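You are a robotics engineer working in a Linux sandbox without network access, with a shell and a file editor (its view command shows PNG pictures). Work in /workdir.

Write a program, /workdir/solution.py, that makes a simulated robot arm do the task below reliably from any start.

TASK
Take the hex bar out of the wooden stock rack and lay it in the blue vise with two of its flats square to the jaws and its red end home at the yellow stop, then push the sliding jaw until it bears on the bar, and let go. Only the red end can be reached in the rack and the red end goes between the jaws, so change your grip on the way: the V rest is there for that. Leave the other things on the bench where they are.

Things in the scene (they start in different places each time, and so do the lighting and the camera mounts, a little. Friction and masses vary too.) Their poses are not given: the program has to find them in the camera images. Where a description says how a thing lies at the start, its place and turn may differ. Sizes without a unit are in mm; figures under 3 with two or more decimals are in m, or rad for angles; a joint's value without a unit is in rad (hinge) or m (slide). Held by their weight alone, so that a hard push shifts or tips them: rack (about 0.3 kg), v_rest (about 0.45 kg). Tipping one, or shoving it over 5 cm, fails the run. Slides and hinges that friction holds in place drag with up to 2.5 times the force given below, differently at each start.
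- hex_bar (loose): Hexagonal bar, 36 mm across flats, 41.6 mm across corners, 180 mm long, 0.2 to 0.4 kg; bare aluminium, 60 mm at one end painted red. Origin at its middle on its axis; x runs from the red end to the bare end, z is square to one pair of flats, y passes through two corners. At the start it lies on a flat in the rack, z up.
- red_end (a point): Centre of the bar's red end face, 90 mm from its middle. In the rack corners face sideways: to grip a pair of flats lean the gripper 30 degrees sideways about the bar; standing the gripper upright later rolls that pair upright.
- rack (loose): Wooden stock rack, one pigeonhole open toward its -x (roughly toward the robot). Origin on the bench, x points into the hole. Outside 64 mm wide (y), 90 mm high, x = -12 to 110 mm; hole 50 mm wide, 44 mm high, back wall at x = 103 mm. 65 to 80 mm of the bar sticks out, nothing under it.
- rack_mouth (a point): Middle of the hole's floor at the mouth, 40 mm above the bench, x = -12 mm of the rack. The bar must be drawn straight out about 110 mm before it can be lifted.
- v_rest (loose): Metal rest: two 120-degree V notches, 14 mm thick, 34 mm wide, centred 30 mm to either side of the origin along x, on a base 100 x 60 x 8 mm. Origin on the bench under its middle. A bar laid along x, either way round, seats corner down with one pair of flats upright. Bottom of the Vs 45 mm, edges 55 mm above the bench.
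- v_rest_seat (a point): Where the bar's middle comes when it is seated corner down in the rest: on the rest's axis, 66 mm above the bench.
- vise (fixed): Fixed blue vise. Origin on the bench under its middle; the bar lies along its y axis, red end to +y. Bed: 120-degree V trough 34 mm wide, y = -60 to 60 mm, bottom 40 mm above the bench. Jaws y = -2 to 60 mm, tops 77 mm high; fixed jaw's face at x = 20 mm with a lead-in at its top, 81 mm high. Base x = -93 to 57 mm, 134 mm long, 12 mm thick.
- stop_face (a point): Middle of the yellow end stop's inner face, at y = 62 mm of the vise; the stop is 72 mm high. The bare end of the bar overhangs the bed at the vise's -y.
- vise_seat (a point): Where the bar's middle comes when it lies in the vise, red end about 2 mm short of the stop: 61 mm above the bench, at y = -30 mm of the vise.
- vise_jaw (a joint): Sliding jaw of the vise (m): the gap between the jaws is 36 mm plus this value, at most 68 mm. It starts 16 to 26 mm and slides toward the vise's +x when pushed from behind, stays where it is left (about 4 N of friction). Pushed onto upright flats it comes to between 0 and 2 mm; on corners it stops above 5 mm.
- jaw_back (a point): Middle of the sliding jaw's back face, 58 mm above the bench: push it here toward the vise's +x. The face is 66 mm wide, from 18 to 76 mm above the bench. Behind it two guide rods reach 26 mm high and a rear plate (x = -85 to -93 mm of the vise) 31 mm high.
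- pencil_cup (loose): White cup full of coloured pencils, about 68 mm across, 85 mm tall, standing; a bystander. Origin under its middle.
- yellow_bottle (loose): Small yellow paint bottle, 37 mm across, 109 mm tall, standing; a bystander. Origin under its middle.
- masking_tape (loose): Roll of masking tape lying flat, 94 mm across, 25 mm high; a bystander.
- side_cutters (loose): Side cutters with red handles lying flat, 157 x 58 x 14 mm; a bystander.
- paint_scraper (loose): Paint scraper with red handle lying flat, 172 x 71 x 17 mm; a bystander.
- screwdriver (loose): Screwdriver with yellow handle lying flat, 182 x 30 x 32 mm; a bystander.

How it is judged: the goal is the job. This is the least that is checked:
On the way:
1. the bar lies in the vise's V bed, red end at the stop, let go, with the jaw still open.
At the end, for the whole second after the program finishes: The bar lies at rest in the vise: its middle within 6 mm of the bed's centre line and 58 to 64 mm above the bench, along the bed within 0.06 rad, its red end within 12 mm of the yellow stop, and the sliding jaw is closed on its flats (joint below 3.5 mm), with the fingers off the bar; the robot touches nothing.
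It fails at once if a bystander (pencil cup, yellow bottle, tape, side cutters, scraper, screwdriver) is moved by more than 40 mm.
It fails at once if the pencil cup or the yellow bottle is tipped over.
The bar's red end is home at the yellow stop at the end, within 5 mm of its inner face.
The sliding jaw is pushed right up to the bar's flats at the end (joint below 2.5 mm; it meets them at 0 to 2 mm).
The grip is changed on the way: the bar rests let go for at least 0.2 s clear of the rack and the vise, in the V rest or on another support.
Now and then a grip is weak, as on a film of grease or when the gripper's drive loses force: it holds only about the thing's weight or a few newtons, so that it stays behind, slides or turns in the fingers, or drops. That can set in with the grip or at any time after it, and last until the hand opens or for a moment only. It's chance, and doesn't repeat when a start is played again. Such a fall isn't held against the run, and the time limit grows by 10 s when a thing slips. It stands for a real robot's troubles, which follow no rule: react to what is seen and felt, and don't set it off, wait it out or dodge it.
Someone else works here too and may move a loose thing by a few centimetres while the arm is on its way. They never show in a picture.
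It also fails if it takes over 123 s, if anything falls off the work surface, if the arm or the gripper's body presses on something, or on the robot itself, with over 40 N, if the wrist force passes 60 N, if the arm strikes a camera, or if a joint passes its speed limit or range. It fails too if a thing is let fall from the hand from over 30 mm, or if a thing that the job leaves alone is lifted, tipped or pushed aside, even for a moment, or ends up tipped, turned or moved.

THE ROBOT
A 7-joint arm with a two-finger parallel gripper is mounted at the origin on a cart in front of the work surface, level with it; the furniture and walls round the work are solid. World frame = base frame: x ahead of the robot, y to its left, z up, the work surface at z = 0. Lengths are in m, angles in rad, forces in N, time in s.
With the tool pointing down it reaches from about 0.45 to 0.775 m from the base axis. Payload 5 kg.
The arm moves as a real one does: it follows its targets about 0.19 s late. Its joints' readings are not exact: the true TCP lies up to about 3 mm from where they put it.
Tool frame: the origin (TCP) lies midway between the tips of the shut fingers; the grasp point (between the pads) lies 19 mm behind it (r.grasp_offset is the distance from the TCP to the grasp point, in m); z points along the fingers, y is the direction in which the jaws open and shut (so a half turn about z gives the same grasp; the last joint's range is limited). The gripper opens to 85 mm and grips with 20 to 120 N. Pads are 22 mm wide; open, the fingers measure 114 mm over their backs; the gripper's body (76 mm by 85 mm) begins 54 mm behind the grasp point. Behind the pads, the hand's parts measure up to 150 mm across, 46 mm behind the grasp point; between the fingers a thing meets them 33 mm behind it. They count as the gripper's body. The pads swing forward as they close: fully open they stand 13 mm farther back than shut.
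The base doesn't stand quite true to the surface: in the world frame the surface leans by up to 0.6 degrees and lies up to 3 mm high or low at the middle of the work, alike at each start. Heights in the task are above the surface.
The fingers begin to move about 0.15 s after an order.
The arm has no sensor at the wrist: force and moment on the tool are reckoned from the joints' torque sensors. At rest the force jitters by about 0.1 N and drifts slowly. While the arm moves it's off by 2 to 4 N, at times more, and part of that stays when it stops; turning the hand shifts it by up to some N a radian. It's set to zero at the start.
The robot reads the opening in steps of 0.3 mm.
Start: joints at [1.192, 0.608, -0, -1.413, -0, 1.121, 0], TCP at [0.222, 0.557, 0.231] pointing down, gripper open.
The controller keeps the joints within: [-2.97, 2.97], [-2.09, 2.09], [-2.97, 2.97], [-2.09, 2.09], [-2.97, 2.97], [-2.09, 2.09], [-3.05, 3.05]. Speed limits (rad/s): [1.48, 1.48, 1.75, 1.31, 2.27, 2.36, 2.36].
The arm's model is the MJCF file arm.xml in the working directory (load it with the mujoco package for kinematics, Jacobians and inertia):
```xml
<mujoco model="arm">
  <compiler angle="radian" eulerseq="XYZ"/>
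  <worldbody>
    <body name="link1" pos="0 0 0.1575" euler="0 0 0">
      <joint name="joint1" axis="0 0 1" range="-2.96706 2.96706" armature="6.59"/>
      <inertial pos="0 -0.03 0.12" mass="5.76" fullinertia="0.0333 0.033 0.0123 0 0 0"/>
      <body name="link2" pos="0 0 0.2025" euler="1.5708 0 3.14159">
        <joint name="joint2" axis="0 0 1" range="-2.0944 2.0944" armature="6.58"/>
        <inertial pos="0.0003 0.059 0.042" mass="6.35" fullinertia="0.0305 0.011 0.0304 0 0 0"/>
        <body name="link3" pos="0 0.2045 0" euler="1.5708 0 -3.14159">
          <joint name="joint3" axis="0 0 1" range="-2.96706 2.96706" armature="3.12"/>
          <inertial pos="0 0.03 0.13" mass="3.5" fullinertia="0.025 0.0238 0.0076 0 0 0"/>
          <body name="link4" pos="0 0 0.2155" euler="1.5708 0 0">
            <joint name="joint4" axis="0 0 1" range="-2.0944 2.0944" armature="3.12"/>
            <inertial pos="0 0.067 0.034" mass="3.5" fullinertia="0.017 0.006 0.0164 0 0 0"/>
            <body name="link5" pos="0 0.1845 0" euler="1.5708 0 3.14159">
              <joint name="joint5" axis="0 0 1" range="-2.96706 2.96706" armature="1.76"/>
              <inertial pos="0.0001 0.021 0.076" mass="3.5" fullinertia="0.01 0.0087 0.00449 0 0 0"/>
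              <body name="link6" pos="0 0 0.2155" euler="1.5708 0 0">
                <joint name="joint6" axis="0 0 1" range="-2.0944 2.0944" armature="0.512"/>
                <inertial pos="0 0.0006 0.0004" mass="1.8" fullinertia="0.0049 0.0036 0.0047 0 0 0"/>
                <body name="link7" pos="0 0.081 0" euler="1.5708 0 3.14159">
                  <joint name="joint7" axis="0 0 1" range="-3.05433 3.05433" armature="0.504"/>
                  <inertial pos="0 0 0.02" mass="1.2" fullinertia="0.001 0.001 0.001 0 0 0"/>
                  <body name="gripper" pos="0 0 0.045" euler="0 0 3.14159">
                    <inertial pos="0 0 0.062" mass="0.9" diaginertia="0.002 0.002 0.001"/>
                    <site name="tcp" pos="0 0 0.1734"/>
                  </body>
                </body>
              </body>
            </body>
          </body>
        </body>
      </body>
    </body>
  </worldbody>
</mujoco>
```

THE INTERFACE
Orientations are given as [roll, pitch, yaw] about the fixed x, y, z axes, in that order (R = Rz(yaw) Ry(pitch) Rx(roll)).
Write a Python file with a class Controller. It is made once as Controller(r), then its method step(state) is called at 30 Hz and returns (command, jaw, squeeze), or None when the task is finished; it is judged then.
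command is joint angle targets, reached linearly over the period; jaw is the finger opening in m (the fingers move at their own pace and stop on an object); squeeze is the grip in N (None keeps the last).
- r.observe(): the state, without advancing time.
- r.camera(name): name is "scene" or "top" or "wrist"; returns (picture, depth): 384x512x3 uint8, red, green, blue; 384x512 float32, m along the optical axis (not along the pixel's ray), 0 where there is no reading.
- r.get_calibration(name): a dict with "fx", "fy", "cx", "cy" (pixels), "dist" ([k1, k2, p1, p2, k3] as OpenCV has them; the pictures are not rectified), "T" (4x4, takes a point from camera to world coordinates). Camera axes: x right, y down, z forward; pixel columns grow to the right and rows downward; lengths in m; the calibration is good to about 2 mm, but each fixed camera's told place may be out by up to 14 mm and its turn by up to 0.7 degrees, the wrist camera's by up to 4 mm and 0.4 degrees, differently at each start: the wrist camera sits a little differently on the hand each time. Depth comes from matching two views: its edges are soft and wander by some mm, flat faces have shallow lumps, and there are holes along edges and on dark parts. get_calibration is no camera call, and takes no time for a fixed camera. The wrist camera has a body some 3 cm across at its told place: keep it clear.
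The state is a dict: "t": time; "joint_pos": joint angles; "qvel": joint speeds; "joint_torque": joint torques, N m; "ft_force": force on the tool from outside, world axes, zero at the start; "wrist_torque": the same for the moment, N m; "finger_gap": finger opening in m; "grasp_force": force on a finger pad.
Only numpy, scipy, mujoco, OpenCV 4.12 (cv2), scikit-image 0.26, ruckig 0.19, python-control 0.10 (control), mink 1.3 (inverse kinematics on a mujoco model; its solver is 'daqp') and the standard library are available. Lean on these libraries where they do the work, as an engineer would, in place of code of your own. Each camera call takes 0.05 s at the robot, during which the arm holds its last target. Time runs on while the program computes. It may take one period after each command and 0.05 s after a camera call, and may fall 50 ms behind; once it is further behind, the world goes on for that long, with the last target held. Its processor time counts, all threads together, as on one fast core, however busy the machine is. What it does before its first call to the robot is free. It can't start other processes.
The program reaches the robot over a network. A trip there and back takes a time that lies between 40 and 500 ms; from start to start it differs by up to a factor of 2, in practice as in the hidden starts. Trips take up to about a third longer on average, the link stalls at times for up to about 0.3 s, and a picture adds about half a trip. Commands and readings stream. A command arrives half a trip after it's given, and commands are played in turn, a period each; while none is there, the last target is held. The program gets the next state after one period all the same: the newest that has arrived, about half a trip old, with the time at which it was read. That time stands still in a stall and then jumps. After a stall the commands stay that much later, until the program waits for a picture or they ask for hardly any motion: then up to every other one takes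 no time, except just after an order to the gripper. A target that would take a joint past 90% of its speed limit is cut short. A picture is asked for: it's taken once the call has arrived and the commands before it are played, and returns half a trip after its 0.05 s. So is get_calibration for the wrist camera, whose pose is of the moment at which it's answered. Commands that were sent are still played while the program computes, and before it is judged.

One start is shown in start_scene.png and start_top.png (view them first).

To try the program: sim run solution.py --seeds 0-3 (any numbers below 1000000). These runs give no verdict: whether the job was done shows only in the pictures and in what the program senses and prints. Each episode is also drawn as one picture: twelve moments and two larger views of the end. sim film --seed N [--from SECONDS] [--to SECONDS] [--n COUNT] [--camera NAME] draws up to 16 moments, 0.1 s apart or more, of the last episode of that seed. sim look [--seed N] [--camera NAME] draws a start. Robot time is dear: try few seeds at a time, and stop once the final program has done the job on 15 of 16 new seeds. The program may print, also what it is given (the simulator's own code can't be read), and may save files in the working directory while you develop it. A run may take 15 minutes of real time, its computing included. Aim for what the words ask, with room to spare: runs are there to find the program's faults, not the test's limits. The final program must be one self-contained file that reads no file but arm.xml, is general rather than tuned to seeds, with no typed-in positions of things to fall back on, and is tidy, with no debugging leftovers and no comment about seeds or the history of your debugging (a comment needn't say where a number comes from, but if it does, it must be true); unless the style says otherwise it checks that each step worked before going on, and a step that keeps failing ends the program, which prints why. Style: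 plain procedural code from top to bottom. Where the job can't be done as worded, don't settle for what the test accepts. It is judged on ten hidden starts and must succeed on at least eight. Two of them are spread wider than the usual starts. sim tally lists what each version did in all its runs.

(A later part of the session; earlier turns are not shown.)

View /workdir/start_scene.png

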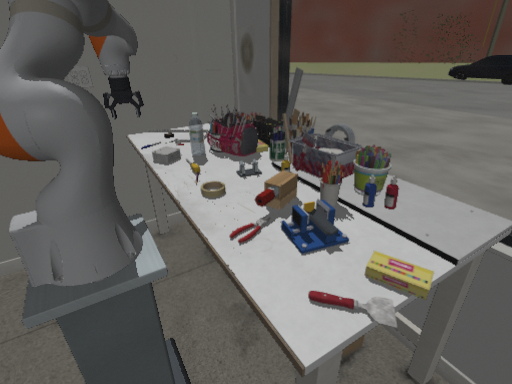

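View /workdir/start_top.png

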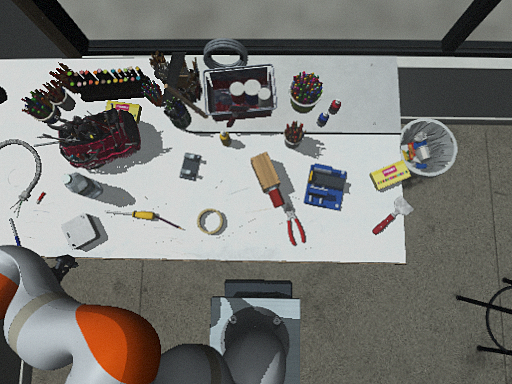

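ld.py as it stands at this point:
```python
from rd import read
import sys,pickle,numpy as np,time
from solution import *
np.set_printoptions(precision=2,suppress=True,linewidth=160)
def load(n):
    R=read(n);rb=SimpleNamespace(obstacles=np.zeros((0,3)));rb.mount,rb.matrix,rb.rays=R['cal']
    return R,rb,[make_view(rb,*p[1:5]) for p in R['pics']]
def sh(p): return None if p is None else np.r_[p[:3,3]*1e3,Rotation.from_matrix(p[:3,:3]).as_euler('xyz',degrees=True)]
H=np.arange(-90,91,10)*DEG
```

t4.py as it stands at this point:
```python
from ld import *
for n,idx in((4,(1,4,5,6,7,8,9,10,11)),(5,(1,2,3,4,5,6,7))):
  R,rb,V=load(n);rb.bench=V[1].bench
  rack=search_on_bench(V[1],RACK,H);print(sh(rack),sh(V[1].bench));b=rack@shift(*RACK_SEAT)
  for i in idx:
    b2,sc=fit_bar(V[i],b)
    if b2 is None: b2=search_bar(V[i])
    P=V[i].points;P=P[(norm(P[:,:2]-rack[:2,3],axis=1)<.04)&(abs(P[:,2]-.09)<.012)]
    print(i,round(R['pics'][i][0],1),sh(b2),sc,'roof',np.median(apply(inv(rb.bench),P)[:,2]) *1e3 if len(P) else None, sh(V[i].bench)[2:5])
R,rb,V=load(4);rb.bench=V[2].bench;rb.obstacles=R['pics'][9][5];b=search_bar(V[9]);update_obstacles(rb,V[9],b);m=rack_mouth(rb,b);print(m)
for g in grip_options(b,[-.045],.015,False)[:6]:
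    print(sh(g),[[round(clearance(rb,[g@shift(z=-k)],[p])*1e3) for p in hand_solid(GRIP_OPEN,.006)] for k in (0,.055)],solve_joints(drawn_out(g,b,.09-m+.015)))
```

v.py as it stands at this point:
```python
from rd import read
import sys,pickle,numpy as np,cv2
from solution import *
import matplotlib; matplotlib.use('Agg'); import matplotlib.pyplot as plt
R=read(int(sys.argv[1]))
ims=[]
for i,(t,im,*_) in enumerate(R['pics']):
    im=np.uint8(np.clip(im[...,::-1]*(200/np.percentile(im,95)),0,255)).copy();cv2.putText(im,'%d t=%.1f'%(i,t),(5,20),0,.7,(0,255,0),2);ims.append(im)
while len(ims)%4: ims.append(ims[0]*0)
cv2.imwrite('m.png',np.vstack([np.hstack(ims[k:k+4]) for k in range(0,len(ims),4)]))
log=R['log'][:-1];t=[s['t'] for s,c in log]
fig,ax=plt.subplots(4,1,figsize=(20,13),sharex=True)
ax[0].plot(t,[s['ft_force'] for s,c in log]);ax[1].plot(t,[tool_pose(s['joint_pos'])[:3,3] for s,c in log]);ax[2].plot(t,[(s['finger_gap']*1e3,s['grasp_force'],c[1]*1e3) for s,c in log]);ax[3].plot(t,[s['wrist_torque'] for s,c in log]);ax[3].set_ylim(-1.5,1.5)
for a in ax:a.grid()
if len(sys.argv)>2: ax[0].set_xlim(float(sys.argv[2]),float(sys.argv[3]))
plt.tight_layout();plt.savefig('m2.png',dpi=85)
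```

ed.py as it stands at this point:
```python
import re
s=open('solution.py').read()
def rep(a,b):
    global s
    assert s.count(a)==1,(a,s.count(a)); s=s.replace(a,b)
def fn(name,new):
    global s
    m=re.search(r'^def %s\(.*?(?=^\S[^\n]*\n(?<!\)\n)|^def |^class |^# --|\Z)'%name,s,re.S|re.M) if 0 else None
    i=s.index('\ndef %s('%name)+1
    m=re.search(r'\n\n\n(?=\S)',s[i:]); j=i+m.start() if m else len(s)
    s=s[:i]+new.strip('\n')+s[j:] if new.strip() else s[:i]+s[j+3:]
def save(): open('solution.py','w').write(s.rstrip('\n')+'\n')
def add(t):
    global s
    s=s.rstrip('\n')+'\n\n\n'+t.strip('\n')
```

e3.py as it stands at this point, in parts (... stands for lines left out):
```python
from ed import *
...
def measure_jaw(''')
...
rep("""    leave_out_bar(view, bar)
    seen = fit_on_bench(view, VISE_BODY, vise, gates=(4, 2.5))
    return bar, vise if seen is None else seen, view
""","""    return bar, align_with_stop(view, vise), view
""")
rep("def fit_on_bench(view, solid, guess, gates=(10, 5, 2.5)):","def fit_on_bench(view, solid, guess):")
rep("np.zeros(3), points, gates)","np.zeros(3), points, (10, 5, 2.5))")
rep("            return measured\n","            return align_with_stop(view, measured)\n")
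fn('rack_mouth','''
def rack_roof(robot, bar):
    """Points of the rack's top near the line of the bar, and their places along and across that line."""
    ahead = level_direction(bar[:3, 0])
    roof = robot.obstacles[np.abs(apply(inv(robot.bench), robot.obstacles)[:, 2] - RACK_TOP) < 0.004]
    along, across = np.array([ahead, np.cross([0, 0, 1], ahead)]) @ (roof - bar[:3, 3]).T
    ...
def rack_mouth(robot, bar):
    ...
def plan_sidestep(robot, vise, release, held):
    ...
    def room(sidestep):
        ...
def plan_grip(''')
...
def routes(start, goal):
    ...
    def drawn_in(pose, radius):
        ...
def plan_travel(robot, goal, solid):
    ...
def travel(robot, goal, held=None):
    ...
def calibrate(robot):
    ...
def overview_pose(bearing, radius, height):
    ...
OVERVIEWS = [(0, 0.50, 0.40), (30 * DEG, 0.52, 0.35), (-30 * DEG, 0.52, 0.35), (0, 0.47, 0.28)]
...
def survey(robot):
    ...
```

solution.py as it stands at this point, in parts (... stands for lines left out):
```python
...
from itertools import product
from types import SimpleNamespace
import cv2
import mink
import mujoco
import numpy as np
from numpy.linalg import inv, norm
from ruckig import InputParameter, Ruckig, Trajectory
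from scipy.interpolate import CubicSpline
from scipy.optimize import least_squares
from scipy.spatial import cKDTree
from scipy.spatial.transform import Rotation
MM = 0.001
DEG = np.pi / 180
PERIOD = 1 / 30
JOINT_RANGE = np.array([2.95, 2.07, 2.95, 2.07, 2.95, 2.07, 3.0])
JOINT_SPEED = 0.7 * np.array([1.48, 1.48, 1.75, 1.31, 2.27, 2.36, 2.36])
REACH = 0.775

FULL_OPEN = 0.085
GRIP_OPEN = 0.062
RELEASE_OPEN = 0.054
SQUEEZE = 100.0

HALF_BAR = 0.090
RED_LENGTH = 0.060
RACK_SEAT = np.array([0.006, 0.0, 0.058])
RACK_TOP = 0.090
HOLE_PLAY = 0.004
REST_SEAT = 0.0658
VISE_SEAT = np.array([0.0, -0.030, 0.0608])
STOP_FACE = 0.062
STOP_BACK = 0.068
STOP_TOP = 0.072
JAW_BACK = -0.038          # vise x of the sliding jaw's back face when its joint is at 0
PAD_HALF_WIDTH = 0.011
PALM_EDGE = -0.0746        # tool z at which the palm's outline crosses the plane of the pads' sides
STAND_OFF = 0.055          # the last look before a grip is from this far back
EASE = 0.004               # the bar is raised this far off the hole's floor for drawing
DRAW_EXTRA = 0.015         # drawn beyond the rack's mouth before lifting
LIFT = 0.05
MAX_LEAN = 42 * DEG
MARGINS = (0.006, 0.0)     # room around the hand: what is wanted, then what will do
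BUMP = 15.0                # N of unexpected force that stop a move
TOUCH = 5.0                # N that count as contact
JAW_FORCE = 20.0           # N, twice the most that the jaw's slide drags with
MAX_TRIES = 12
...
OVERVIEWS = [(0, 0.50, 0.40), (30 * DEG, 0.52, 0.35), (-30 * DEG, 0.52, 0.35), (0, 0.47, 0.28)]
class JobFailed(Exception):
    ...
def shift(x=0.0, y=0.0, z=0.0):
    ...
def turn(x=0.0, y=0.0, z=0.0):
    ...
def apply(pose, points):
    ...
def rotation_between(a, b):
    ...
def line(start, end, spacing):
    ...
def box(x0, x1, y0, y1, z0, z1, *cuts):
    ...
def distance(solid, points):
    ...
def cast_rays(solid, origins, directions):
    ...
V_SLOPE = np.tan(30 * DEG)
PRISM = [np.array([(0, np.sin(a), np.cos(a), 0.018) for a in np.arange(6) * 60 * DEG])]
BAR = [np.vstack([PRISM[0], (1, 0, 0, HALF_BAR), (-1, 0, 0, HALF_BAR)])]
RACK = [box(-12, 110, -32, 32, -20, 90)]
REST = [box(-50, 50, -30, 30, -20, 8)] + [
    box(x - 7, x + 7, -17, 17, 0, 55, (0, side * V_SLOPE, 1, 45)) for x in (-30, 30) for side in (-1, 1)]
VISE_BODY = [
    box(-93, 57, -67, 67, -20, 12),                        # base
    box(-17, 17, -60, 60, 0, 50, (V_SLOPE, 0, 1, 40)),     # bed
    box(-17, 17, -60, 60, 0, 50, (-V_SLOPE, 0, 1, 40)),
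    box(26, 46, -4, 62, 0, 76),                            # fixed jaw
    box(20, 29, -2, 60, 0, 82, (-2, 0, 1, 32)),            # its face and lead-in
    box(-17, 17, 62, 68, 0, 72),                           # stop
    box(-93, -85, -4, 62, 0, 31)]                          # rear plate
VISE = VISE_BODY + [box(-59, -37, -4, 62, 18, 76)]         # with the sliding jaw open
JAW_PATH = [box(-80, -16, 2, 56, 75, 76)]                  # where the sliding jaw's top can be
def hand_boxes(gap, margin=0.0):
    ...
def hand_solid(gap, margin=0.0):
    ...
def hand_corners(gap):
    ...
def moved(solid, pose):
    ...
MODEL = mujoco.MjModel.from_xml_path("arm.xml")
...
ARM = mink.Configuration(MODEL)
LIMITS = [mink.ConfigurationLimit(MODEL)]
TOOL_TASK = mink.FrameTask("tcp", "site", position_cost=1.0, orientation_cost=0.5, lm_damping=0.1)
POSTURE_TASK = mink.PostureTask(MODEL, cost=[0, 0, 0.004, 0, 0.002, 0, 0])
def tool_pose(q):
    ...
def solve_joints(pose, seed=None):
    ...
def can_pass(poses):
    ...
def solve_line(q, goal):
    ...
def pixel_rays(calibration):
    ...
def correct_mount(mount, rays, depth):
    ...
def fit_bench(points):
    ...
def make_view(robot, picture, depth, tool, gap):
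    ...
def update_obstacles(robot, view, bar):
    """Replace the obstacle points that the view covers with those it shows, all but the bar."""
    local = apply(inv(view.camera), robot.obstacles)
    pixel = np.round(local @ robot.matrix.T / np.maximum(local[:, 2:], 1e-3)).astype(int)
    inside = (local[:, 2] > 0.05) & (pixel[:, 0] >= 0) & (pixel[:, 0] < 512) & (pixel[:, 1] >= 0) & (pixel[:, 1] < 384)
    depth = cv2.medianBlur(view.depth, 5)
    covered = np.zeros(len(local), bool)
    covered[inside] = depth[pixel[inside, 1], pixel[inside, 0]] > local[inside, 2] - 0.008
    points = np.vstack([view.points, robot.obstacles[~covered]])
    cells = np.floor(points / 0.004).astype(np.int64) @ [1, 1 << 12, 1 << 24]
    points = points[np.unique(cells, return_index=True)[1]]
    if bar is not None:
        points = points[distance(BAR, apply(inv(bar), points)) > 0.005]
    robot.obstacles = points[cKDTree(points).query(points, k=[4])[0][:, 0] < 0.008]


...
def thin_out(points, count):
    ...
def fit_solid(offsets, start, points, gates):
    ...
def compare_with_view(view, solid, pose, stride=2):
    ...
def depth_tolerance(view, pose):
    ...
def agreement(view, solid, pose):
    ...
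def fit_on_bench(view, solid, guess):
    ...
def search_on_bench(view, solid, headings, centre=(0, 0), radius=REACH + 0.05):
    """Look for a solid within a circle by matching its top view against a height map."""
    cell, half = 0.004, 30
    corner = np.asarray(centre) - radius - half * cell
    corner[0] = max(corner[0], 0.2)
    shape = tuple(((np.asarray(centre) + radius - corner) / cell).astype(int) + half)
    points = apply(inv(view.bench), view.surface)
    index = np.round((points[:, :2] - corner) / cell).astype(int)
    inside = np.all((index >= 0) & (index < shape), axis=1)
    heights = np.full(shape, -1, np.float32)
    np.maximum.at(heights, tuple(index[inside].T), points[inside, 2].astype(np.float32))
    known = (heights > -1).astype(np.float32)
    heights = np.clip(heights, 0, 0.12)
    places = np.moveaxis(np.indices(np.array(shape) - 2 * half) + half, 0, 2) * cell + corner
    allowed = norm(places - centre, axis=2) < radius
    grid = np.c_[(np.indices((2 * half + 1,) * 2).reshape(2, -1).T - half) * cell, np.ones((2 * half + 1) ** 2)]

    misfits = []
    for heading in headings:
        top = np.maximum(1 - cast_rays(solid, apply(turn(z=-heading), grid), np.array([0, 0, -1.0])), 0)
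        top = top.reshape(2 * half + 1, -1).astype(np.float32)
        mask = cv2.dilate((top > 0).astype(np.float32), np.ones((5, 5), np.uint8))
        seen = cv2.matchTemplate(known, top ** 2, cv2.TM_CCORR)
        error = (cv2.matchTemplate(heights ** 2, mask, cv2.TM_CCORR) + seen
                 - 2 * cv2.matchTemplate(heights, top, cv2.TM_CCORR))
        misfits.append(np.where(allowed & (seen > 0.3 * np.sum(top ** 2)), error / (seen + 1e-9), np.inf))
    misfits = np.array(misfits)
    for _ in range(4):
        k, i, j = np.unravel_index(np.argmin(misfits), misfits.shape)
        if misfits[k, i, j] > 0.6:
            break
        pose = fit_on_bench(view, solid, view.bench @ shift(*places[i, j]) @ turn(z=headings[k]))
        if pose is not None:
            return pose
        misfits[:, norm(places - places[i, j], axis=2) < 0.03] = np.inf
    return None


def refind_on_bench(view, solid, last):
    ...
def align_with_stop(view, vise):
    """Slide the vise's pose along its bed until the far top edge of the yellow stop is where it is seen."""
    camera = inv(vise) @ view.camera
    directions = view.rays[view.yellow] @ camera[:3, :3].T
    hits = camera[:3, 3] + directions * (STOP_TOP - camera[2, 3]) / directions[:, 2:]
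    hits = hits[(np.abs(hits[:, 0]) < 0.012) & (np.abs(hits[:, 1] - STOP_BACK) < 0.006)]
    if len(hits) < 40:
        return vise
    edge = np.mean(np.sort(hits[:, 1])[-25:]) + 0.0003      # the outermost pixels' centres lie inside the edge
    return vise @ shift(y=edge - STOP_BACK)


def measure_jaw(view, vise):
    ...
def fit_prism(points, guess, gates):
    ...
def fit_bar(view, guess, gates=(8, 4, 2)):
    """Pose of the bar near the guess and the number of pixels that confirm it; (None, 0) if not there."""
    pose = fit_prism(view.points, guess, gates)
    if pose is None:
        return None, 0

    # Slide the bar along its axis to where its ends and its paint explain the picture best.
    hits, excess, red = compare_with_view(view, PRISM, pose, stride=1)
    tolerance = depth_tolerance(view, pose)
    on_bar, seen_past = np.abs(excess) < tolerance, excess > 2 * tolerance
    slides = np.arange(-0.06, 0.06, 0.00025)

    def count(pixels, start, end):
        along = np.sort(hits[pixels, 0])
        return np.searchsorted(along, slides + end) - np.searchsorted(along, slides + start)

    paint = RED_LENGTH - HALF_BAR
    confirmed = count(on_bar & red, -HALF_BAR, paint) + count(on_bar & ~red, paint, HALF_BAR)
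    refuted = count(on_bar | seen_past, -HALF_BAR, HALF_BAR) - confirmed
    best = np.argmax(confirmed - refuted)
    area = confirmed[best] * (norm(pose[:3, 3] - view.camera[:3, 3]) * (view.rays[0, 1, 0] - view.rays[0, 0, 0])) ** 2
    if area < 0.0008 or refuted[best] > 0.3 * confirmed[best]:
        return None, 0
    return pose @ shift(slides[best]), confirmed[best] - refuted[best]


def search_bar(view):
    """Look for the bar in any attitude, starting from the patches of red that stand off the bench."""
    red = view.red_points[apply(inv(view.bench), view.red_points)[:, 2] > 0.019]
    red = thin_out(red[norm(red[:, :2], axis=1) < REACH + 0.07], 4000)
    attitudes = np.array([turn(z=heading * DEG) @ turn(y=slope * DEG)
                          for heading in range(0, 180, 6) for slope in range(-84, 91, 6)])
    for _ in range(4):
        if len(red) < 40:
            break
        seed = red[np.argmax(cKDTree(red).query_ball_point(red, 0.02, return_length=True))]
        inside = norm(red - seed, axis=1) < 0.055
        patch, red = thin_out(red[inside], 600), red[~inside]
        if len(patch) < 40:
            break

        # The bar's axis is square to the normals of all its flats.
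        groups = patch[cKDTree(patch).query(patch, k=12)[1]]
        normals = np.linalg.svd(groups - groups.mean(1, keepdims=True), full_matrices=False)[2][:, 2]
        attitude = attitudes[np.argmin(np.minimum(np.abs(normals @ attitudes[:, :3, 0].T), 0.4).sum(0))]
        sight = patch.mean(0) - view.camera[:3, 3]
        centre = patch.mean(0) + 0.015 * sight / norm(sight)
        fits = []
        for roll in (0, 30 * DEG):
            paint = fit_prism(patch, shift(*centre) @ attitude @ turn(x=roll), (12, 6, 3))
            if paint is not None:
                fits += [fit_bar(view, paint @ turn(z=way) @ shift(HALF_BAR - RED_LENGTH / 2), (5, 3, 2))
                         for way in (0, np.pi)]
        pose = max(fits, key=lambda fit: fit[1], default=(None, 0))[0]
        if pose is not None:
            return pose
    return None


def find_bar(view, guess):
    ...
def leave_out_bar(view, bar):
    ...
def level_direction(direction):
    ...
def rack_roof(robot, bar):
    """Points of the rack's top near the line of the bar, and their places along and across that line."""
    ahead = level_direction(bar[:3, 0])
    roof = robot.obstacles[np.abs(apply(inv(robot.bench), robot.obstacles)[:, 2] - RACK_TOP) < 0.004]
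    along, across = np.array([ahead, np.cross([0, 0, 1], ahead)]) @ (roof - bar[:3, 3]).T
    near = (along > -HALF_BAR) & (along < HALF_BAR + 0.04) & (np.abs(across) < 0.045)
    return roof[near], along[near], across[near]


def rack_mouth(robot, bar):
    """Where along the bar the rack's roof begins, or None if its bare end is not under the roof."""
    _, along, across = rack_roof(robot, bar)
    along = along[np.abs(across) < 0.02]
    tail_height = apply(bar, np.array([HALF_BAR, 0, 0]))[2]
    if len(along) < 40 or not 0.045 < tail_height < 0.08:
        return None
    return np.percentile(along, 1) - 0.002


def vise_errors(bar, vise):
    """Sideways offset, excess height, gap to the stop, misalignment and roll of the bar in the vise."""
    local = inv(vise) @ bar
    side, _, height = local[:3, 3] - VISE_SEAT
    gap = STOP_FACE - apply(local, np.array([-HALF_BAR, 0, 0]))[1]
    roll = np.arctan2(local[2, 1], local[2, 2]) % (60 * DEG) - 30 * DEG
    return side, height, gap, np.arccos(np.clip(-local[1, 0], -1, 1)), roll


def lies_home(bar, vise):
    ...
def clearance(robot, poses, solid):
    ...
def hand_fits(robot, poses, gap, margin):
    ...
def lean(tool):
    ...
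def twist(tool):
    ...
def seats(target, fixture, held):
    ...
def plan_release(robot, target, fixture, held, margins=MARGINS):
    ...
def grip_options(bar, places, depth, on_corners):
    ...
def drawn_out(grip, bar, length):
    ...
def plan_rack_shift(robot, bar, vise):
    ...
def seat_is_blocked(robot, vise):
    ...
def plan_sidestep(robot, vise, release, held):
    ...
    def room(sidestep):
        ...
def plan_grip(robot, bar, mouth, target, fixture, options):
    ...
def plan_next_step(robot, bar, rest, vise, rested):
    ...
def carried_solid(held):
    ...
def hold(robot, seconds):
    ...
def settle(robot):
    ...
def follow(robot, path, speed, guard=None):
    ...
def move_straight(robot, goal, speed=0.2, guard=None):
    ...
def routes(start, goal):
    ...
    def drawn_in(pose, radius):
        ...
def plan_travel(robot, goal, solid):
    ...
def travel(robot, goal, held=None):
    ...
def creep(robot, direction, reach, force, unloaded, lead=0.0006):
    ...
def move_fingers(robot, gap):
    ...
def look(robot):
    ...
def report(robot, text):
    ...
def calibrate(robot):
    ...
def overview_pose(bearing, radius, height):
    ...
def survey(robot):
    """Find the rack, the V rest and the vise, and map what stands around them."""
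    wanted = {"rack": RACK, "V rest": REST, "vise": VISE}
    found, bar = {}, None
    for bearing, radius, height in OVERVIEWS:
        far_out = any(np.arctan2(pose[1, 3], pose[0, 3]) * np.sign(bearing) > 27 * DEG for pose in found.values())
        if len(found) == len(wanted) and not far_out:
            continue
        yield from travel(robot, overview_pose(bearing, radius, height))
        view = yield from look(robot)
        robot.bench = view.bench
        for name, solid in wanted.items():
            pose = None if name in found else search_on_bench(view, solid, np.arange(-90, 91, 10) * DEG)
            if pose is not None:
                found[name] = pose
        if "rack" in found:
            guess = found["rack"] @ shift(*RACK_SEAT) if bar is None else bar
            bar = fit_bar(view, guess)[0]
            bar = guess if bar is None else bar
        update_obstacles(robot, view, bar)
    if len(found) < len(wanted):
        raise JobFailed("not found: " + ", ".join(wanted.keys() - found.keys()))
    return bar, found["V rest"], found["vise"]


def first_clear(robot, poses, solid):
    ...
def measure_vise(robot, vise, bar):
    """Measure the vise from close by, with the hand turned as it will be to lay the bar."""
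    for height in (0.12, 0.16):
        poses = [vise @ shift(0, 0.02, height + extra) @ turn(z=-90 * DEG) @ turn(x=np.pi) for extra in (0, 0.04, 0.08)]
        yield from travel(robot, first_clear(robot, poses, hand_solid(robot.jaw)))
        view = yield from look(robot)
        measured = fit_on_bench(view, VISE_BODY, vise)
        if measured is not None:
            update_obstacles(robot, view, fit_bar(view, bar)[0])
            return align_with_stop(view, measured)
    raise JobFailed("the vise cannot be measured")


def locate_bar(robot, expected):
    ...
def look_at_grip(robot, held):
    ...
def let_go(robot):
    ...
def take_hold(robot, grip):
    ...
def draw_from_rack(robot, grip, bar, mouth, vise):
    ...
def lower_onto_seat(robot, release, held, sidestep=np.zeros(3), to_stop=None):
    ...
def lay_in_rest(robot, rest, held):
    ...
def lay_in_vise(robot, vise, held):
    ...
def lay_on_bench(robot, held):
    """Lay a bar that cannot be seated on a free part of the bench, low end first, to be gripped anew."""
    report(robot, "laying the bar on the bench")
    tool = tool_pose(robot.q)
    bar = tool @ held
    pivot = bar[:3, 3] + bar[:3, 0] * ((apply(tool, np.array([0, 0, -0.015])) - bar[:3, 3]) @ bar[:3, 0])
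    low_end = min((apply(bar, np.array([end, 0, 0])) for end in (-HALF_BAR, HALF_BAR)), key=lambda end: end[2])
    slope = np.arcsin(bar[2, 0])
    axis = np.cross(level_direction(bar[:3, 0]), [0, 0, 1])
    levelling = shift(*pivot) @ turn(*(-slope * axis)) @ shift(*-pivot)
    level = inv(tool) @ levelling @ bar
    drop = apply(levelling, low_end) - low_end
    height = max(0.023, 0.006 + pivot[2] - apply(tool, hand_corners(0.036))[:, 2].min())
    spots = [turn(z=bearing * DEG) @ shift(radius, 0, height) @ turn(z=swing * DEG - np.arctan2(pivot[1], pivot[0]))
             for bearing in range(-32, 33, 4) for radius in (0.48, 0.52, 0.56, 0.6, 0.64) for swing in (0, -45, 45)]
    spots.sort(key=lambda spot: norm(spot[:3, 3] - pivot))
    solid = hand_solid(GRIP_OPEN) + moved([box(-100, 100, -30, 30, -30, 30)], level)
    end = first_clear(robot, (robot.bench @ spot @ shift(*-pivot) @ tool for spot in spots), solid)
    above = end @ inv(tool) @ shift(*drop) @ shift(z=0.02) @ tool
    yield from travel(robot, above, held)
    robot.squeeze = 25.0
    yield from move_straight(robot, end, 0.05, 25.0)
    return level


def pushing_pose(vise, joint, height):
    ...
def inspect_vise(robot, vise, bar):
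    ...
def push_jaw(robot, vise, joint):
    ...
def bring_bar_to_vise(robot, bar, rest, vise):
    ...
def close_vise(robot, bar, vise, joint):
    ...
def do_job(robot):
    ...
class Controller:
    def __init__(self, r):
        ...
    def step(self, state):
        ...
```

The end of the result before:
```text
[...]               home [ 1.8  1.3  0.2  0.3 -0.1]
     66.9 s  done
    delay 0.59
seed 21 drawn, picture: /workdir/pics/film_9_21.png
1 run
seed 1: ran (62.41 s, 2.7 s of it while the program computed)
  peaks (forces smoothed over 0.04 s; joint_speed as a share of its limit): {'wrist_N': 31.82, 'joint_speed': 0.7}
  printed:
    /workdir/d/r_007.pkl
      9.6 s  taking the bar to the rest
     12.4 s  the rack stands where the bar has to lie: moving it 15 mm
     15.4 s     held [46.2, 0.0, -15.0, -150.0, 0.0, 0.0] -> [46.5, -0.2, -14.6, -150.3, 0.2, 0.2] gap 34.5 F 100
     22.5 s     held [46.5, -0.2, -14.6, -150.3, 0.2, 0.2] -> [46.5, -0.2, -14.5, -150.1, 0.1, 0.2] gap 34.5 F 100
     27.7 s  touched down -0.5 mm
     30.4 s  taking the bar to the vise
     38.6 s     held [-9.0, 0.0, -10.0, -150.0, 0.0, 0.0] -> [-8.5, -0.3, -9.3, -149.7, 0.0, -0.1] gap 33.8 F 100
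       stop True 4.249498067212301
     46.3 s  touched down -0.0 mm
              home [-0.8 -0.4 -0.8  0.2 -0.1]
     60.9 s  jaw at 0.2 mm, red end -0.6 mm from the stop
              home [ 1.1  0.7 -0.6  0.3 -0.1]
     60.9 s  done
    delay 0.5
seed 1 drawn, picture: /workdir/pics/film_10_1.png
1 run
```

```bash
cd /workdir; cat > t4.py <<'E'
from ld import *
R,rb,V=load(6)
for i in range(6):
    v=V[i];b=search_bar(v);print(i,R['pics'][i][0],sh(v.bench),sh(b))
b=search_bar(V[4])
for k in (1,2,3,4):
  rb.bench=V[k].bench;rb.obstacles=R['pics'][4][5];update_obstacles(rb,V[4],b)
  P=rb.obstacles;P=P[norm(P[:,:2]-apply(b,np.array([.05,0,0]))[:2],axis=1)<.02];print(k,np.percentile(apply(inv(rb.bench),P)[:,2],[10,50,90])*1e3,rack_mouth(rb,b))
E
python t4.py; python v.py 6
```

View /workdir/m.png

```text
0 0.0 [0.   0.   0.73 0.48 0.   0.  ] [488.36 319.56  60.98   0.59   0.37   7.64]
1 3.8 [0.   0.   1.09 0.04 0.23 0.  ] [484.83 315.49  57.37   0.19   0.13   8.24]
2 6.3667 [0.   0.   1.2  0.17 0.07 0.  ] [487.29 316.59  59.69   0.21  -0.17   7.21]
3 9.2583 [0.   0.   1.19 0.03 0.46 0.  ] [826.85  30.77  32.71 -24.88 -37.24 -87.07]
4 11.6667 [0.   0.   2.7  0.26 0.51 0.  ] None
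5 16.725 [0.   0.   3.65 0.26 0.36 0.  ] [486.82 317.86  59.9    0.45   0.26   7.48]
Traceback (most recent call last):
  File "/workdir/t4.py", line 8, in <module>
    P=rb.obstacles;P=P[norm(P[:,:2]-apply(b,np.array([.05,0,0]))[:2],axis=1)<.02];print(k,np.percentile(apply(inv(rb.bench),P)[:,2],[10,50,90])*1e3,rack_mouth(rb,b))
                                    ~~~~~^^^^^^^^^^^^^^^^^^^^^^^
  File "/workdir/solution.py", line 83, in apply
    return points @ pose[:3, :3].T + pose[:3, 3]
                    ~~~~^^^^^^^^
TypeError: 'NoneType' object is not subscriptable
```

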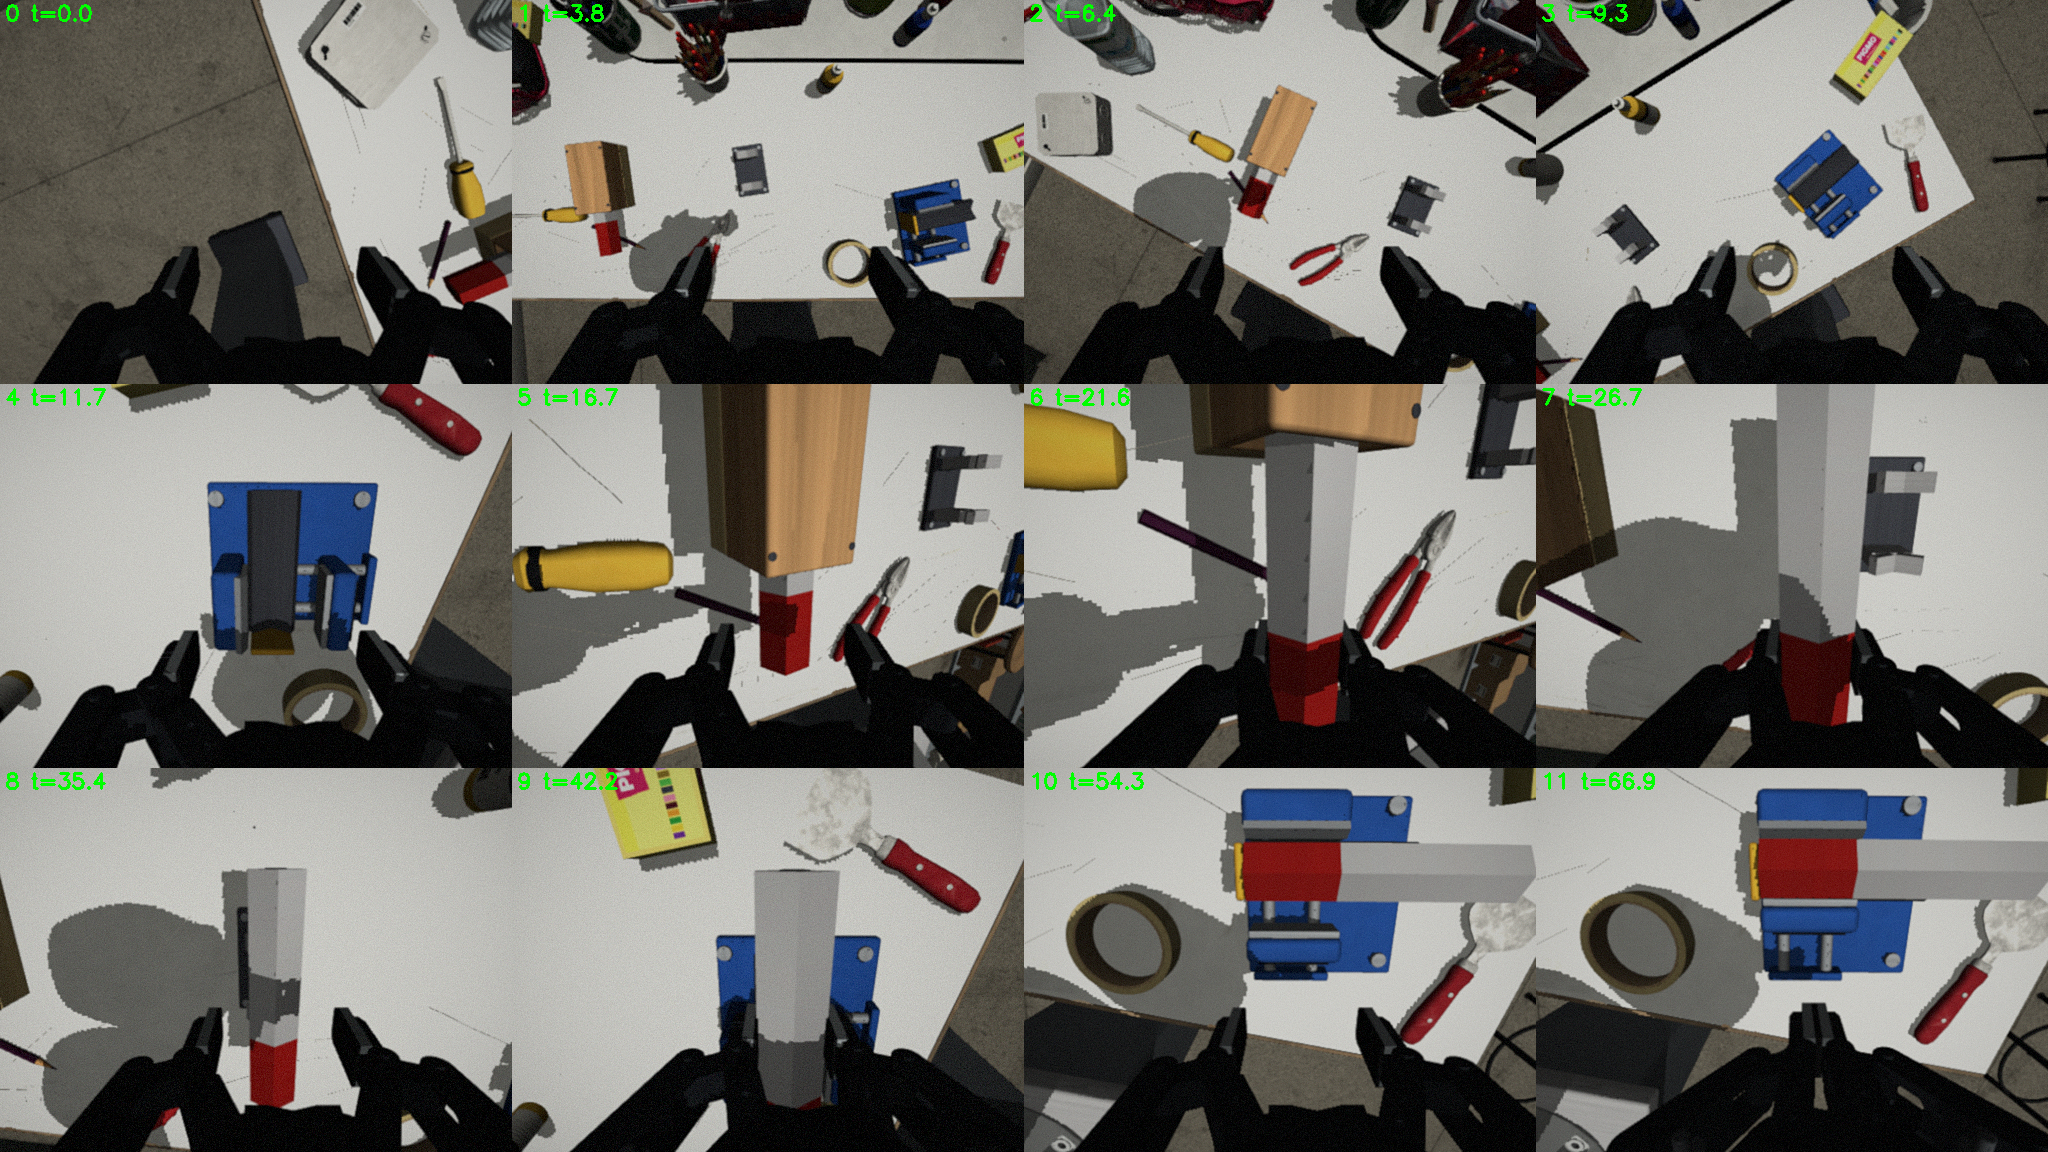

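```bash
cd /workdir; cat > e5.py <<'E'
from ed import *
rep("return align_with_stop(view, measured)","return measured")
rep("+ 0.0003      # the outermost pixels' centres lie inside the edge","+ 0.001      # the last yellow pixels lie just inside the edge")
rep("[:, 2] - RACK_TOP) < 0.004]","[:, 2] - RACK_TOP) < 0.006]")
rep("""        robot.bench = view.bench
""","")
rep("""    local = apply(inv(view.camera), robot.obstacles)
""","""    robot.bench = view.bench
    local = apply(inv(view.camera), robot.obstacles)
""")
rep("""        if pose is not None:
            return pose
    return None


def find_bar""","""        if pose is not None and np.mean(np.abs(distance(BAR, apply(inv(pose), patch))) < 0.003) > 0.7:
            return pose
    return None


def find_bar""")
rep("""    return pose @ shift(slides[best]), confirmed[best] - refuted[best]
""","""    pose = pose @ shift(slides[best])
    if apply(inv(view.bench) @ pose, BAR_ENDS)[:, 2].min() < -0.003:
        return None, 0
    return pose, confirmed[best] - refuted[best]
""")
rep("RED_LENGTH = ","BAR_ENDS = np.array([(-HALF_BAR, 0, 0), (HALF_BAR, 0, 0)])     # red, bare\nRED_LENGTH = ")
rep("np.array([HALF_BAR, 0, 0])","BAR_ENDS[1]");rep("np.array([-HALF_BAR, 0, 0])","BAR_ENDS[0]")
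rep("min((apply(bar, np.array([end, 0, 0])) for end in (-HALF_BAR, HALF_BAR)), key","min(apply(bar, BAR_ENDS), key")
save()
E
python e5.py; cat solution.py rec.txt > dev.py; sim run dev.py --seeds 40-47
```

```text
seed 40: ran (70.94 s, 3.49 s of it while the program computed)
  peaks (forces smoothed over 0.04 s; joint_speed as a share of its limit): {'wrist_N': 31.24, 'joint_speed': 0.69}
  printed:
    /workdir/d/r_011.pkl
     14.6 s  taking the bar to the rest
     20.0 s     held [44.3, -0.0, -22.8, -150.0, 10.0, 0.0] -> [44.6, 4.4, -19.8, -148.8, 8.4, 6.4] gap 35.5 F 94
     25.7 s     held [44.6, 4.4, -19.8, -148.8, 8.4, 6.4] -> [44.6, 4.6, -19.6, -148.6, 8.2, 6.5] gap 35.5 F 95
     31.9 s  touched down -0.8 mm
     35.1 s  taking the bar to the vise
     44.1 s     held [-9.0, -0.0, -10.0, -150.0, 0.0, 0.0] -> [-9.0, -0.3, -9.3, -149.5, 0.0, -0.1] gap 34.2 F 100
       stop True 2.08749603496665
     51.9 s  touched down 0.1 mm
              home [-1.3 -0.7 -0.1  0.5 -0.5]
     69.3 s  jaw at 0.4 mm, red end 0.1 mm from the stop
              home [ 0.7  0.6  0.1  0.5 -0.5]
     69.3 s  done
    delay 0.66
seed 41: ran (63.32 s, 5.77 s of it while the program computed)
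  peaks (forces smoothed over 0.04 s; joint_speed as a share of its limit): {'wrist_N': 33.13, 'joint_speed': 0.7}
  printed:
    /workdir/d/r_008.pkl
     11.9 s  taking the bar to the rest
     18.4 s     held [44.3, 0.0, -22.8, 150.0, 10.0, -0.0] -> [44.9, -0.5, -22.3, 149.8, 9.7, -0.3] gap 34.5 F 100
     24.0 s     held [44.9, -0.5, -22.3, 149.8, 9.7, -0.3] -> [44.7, -0.4, -22.2, 149.9, 9.8, -0.3] gap 34.5 F 100
     28.6 s  touched down 0.3 mm
     31.3 s  taking the bar to the vise
     39.8 s     held [-9.0, -0.0, -10.0, 150.0, 0.0, 0.0] -> [-8.5, -0.2, -9.6, 150.1, 0.0, -0.1] gap 34.2 F 100
       stop True 2.170565422572636
     46.3 s  touched down 0.6 mm
              home [-0.4  0.   0.1  0.6 -0.2]
     61.7 s  jaw at 0.2 mm, red end 0.3 mm from the stop
              home [ 1.5  1.2  0.3  0.5 -0.3]
     61.7 s  done
    delay 0.55
seed 42: stopped at 115.37 s: the program stopped with an error, or used up its computing time (115.37 s, 14.14 s of it while the program computed)
  peaks (forces smoothed over 0.04 s; joint_speed as a share of its limit): {'wrist_N': 35.97, 'joint_speed': 0.69}
  printed:
    Traceback (most recent call last):
      File "/workdir/dev.py", line 1200, in step
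        _w('log',(st,c))
        ~~^^^^^^^^^^^^^^
      File "/workdir/dev.py", line 1182, in _w
        def _w(k,v): _p.dump((k,v),_F); _F.flush()
                                        ~~~~~~~~^^
    OSError: [Errno 27] File too large
    /workdir/d/r_010.pkl
     11.5 s  the bar is not where it was expected
     15.3 s  taking the bar to the rest
     21.1 s     held [50.9, -0.0, -24.0, -180.0, 10.0, 0.0] -> [48.9, 2.8, -22.4, 179.1, 9.0, 3.7] gap 37.9 F 114
     26.7 s     held [48.9, 2.8, -22.4, 179.1, 9.0, 3.7] -> [49.2, 2.9, -22.5, 179.3, 9.1, 3.9] gap 37.9 F 115
     28.1 s     held [49.2, 2.9, -22.5, 179.3, 9.1, 3.9] -> [49.2, 3.0, -22.5, 179.1, 9.0, 3.8] gap 37.9 F 115
     29.4 s     held [49.2, 3.0, -22.5, 179.1, 9.0, 3.8] -> [49.2, 2.9, -22.5, 179.3, 9.0, 3.9] gap 37.9 F 115
     30.8 s     held [49.2, 2.9, -22.5, 179.3, 9.0, 3.9] -> [49.2, 2.9, -22.5, 179.5, 9.0, 3.8] gap 37.9 F 115
     32.2 s     held [49.2, 2.9, -22.5, 179.5, 9.0, 3.8] -> [49.2, 3.0, -22.5, 179.2, 9.0, 3.9] gap 37.9 F 115
     32.2 s  laying the bar on the bench
     40.3 s  the bar is not where it was expected
     42.5 s  taking the bar to the rest
     50.0 s     held [0.0, 0.0, -11.0, -180.0, 0.0, 0.0] -> [0.0, -0.2, -10.2, -179.8, 0.0, -0.0] gap 37.6 F 100
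     51.4 s     held [0.0, -0.2, -10.2, -179.8, 0.0, -0.0] -> [-0.0, -0.3, -10.2, -179.6, 0.0, 0.0] gap 37.6 F 100
     52.8 s     held [-0.0, -0.3, -10.2, -179.6, 0.0, 0.0] -> [-0.3, -0.2, -10.2, -179.6, 0.1, 0.0] gap 37.6 F 100
     54.2 s     held [-0.3, -0.2, -10.2, -179.6, 0.1, 0.0] -> [-0.0, -0.3, -10.2, -179.6, 0.0, 0.1] gap 37.6 F 100
     55.8 s     held [-0.0, -0.3, -10.2, -179.6, 0.0, 0.1] -> [-0.0, -0.2, -10.2, -179.8, 0.0, 0.0] gap 37.6 F 100
     55.8 s  laying the bar on the bench
     63.7 s  taking the bar to the rest
     70.9 s     held [0.0, 0.0, -11.0, -120.0, 0.0, 0.0] -> [0.5, -0.3, -10.3, -120.3, 0.0, -0.1] gap 37.6 F 100
     72.4 s     held [0.5, -0.3, -10.3, -120.3, 0.0, -0.1] -> [0.5, -0.2, -10.3, -120.3, -0.1, -0.1] gap 37.6 F 100
     73.8 s     held [0.5, -0.2, -10.3, -120.3, -0.1, -0.1] -> [0.5, -0.3, -10.3, -120.0, -0.0, -0.0] gap 37.6 F 100
     75.2 s     held [0.5, -0.3, -10.3, -120.0, -0.0, -0.0] -> [0.5, -0.3, -10.3, -120.1, -0.0, 0.0] gap 37.6 F 100
     76.7 s     held [0.5, -0.3, -10.3, -120.1, -0.0, 0.0] -> [0.5, -0.3, -10.3, -120.0, -0.0, 0.0] gap 37.6 F 100
     76.7 s  laying the bar on the bench
     85.1 s  taking the bar to the rest
     92.2 s     held [0.0, 0.0, -11.0, -60.0, 0.0, 0.0] -> [0.0, -0.3, -11.1, -59.9, -0.0, -0.1] gap 38.6 F 65
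     93.7 s     held [0.0, -0.3, -11.1, -59.9, -0.0, -0.1] -> [0.0, -0.2, -11.1, -60.1, -0.1, -0.1] gap 38.6 F 65
     94.9 s     held [0.0, -0.2, -11.1, -60.1, -0.1, -0.1] -> [0.0, -0.3, -11.1, -60.0, -0.1, -0.1] gap 38.6 F 65
     96.3 s     held [0.0, -0.3, -11.1, -60.0, -0.1, -0.1] -> [-0.0, -0.3, -11.0, -60.0, -0.1, -0.1] gap 38.6 F 65
     97.6 s     held [-0.0, -0.3, -11.0, -60.0, -0.1, -0.1] -> [-0.0, -0.3, -11.0, -59.9, -0.0, -0.1] gap 38.6 F 65
     97.6 s  laying the bar on the bench
    105.3 s  taking the bar to the rest
    112.4 s     held [0.0, -0.0, -11.0, 0.0, 0.0, -0.0] -> [0.5, -0.2, -10.4, 0.2, -0.0, -0.0] gap 37.6 F 100
    113.8 s     held [0.5, -0.2, -10.4, 0.2, -0.0, -0.0] -> [0.5, -0.3, -10.3, 0.1, -0.0, -0.0] gap 37.6 F 100
    Traceback (most recent call last):
      File "/workdir/dev.py", line 1197, in step
        try: c=super().step(st)
               ~~~~~~~~~~~~^^^^
      File "/workdir/dev.py", line 1171, in step
        for _ in self.job:
                 ^^^^^^^^
      File "/workdir/dev.py", line 1153, in do_job
        bar, vise, joint = yield from bring_bar_to_vise(robot, bar, rest, vise)
                           ^^^^^^^^^^^^^^^^^^^^^^^^^^^^^^^^^^^^^^^^^^^^^^^^^^^^
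      File "/workdir/dev.py", line 1115, in bring_bar_to_vise
        rest, held = yield from lay_in_rest(robot, rest, held)
                     ^^^^^^^^^^^^^^^^^^^^^^^^^^^^^^^^^^^^^^^^^
      File "/workdir/dev.py", line 995, in lay_in_rest
        held, view = yield from look_at_grip(robot, held)
                     ^^^^^^^^^^^^^^^^^^^^^^^^^^^^^^^^^^^^
      File "/workdir/dev.py", line 1189, in look_at_grip
        s,v=yield from _lg(robot,held)
            ^^^^^^^^^^^^^^^^^^^^^^^^^^
      File "/workdir/dev.py", line 896, in look_at_grip
        view = yield from look(robot)
               ^^^^^^^^^^^^^^^^^^^^^^
      File "/workdir/dev.py", line 809, in look
        return make_view(robot, picture, depth, tool_pose(robot.q), robot.state["finger_gap"])
      File "/workdir/dev.py", line 1184, in make_view
        _w('pics',(robot.state['t'],picture,depth,tool,gap,robot.obstacles)); _w('cal',(robot.mount,robot.matrix,robot.rays)) if robot.state['t']<1 else 0
        ~~^^^^^^^^^^^^^^^^^^^^^^^^^^^^^^^^^^^^^^^^^^^^^^^^^^^^^^^^^^^^^^^^^^
      File "/workdir/dev.py", line 1182, in _w
        def _w(k,v): _p.dump((k,v),_F); _F.flush()
                     ~~~~~~~^^^^^^^^^^
    OSError: [Errno 27] File too large
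    
    Exception ignored in: <_io.BufferedWriter name='/workdir/d/r_010.pkl'>
    OSError: [Errno 27] File too large
seed 43: ran (62.08 s, 2.22 s of it while the program computed)
  peaks (forces smoothed over 0.04 s; joint_speed as a share of its limit): {'wrist_N': 32.02, 'joint_speed': 0.7}
  printed:
    /workdir/d/r_009.pkl
     10.2 s  taking the bar to the rest
     15.0 s     held [45.0, 0.0, -15.0, -150.0, 0.0, 0.0] -> [45.0, -0.2, -12.0, -150.0, -0.2, 0.0] gap 34.2 F 102
     21.5 s     held [45.0, -0.2, -12.0, -150.0, -0.2, 0.0] -> [45.0, -0.1, -11.9, -150.1, -0.2, 0.1] gap 34.2 F 102
     26.9 s  touched down 0.1 mm
     29.6 s  taking the bar to the vise
     37.3 s     held [-9.0, 0.0, -10.0, -150.0, 0.0, 0.0] -> [-9.2, -0.2, -9.4, -150.0, 0.0, 0.0] gap 34.2 F 100
       stop True 2.7226064299069583
     44.6 s  touched down -0.3 mm
              home [0.1 0.  0.6 0.3 0.1]
     60.5 s  jaw at -0.6 mm, red end 0.4 mm from the stop
              home [2.  1.2 0.4 0.2 0.2]
     60.5 s  done
    delay 0.53
seed 44: ran (65.83 s, 3.73 s of it while the program computed)
  peaks (forces smoothed over 0.04 s; joint_speed as a share of its limit): {'wrist_N': 33.35, 'joint_speed': 0.7}
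  printed:
    /workdir/d/r_012.pkl
     13.4 s  taking the bar to the rest
     18.4 s     held [52.6, -0.0, -15.0, 150.0, 0.0, 0.0] -> [53.1, -0.4, -14.5, 149.7, -0.1, -0.3] gap 34.5 F 100
     25.6 s     held [53.1, -0.4, -14.5, 149.7, -0.1, -0.3] -> [53.1, -0.5, -14.4, 150.2, -0.0, -0.2] gap 34.5 F 100
     30.8 s  touched down -0.3 mm
     33.6 s  taking the bar to the vise
     42.4 s     held [-9.0, 0.0, -10.0, 150.0, 0.0, 0.0] -> [-8.8, -0.2, -9.5, 149.9, 0.1, -0.0] gap 34.2 F 100
       stop True 1.6107859106191917
     48.4 s  touched down 0.4 mm
              home [-0.6 -0.2  0.1  0.5 -0.2]
     64.3 s  jaw at 0.6 mm, red end 0.2 mm from the stop
              home [ 1.3  0.9  0.2  0.5 -0.4]
     64.3 s  done
    delay 0.53
seed 45: ran (60.72 s, 2.72 s of it while the program computed)
  peaks (forces smoothed over 0.04 s; joint_speed as a share of its limit): {'wrist_N': 31.56, 'joint_speed': 0.7}
  printed:
    /workdir/d/r_013.pkl
     12.0 s  taking the bar to the rest
     16.9 s     held [47.3, 0.0, -15.0, 150.0, 0.0, 0.0] -> [47.3, -5.5, -11.4, 149.9, -2.7, -6.5] gap 35.5 F 94
     22.6 s     held [47.3, -5.5, -11.4, 149.9, -2.7, -6.5] -> [47.2, -5.7, -11.3, 149.9, -2.9, -6.5] gap 35.5 F 95
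     27.7 s  touched down -0.2 mm
     30.5 s  taking the bar to the vise
     37.1 s     held [-9.0, 0.0, -10.0, 150.0, 0.0, 0.0] -> [-8.8, -0.2, -9.5, 150.4, 0.1, 0.0] gap 34.2 F 100
       stop True 1.806084655164206
     43.6 s  touched down 0.3 mm
              home [ 0.2  0.3  0.4  0.3 -0.2]
     59.2 s  jaw at -0.2 mm, red end 0.4 mm from the stop
              home [2.1 1.4 0.4 0.3 0.3]
     59.2 s  done
    delay 0.56
seed 46: ran (67.79 s, 3.29 s of it while the program computed)
  peaks (forces smoothed over 0.04 s; joint_speed as a share of its limit): {'wrist_N': 31.82, 'joint_speed': 0.7}
  printed:
    /workdir/d/r_014.pkl
     13.1 s  the bar is not where it was expected
     15.8 s  taking the bar to the rest
     20.6 s     held [45.0, 0.0, -15.0, -150.0, 0.0, 0.0] -> [45.0, -0.2, -14.6, -149.9, 0.2, 0.2] gap 34.5 F 100
     27.7 s     held [45.0, -0.2, -14.6, -149.9, 0.2, 0.2] -> [44.7, -0.2, -14.6, -149.6, 0.2, 0.2] gap 34.5 F 100
     33.0 s  touched down -0.2 mm
     35.8 s  taking the bar to the vise
     43.4 s     held [-9.0, 0.0, -10.0, -150.0, 0.0, 0.0] -> [-9.2, -0.3, -9.4, -149.7, 0.1, -0.1] gap 34.2 F 100
       stop True 2.6982777552878954
     50.8 s  touched down -0.1 mm
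              home [-0.3 -0.3 -0.2  0.4 -0. ]
     66.3 s  jaw at 1.2 mm, red end -0.0 mm from the stop
              home [ 1.6  0.9 -0.   0.4 -0.1]
     66.3 s  done
    delay 0.56
seed 47: ran (52.39 s, 2.96 s of it while the program computed)
  peaks (forces smoothed over 0.04 s; joint_speed as a share of its limit): {'wrist_N': 10.91, 'joint_speed': 0.7}
  printed:
    /workdir/d/r_015.pkl
     15.3 s  taking the bar to the rest
     20.6 s     held [46.6, 0.0, -15.0, 150.0, 0.0, 0.0] -> [47.1, -0.4, -14.2, 149.6, -0.1, -0.1] gap 34.2 F 100
     29.1 s     held [47.1, -0.4, -14.2, 149.6, -0.1, -0.1] -> [46.9, -0.4, -14.1, 149.4, -0.1, -0.1] gap 34.2 F 100
     35.9 s  touched down -1.1 mm
     39.3 s  taking the bar to the vise
     47.5 s     held [-9.0, 0.0, -10.0, 150.0, 0.0, 0.0] -> None gap 0.0 F 0
     47.5 s  the bar has slipped
     50.2 s  stopped: there is no room to grip the bar where it lies
    delay 0.68
seed 40 drawn, picture: /workdir/pics/film_18_40.png
seed 41 drawn, picture: /workdir/pics/film_18_41.png
seed 42 drawn, picture: /workdir/pics/film_18_42.png
seed 43 drawn, picture: /workdir/pics/film_18_43.png
seed 44 drawn, picture: /workdir/pics/film_18_44.png
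seed 45 drawn, picture: /workdir/pics/film_18_45.png
seed 46 drawn, picture: /workdir/pics/film_18_46.png
seed 47 drawn, picture: /workdir/pics/film_18_47.png
8 run
```

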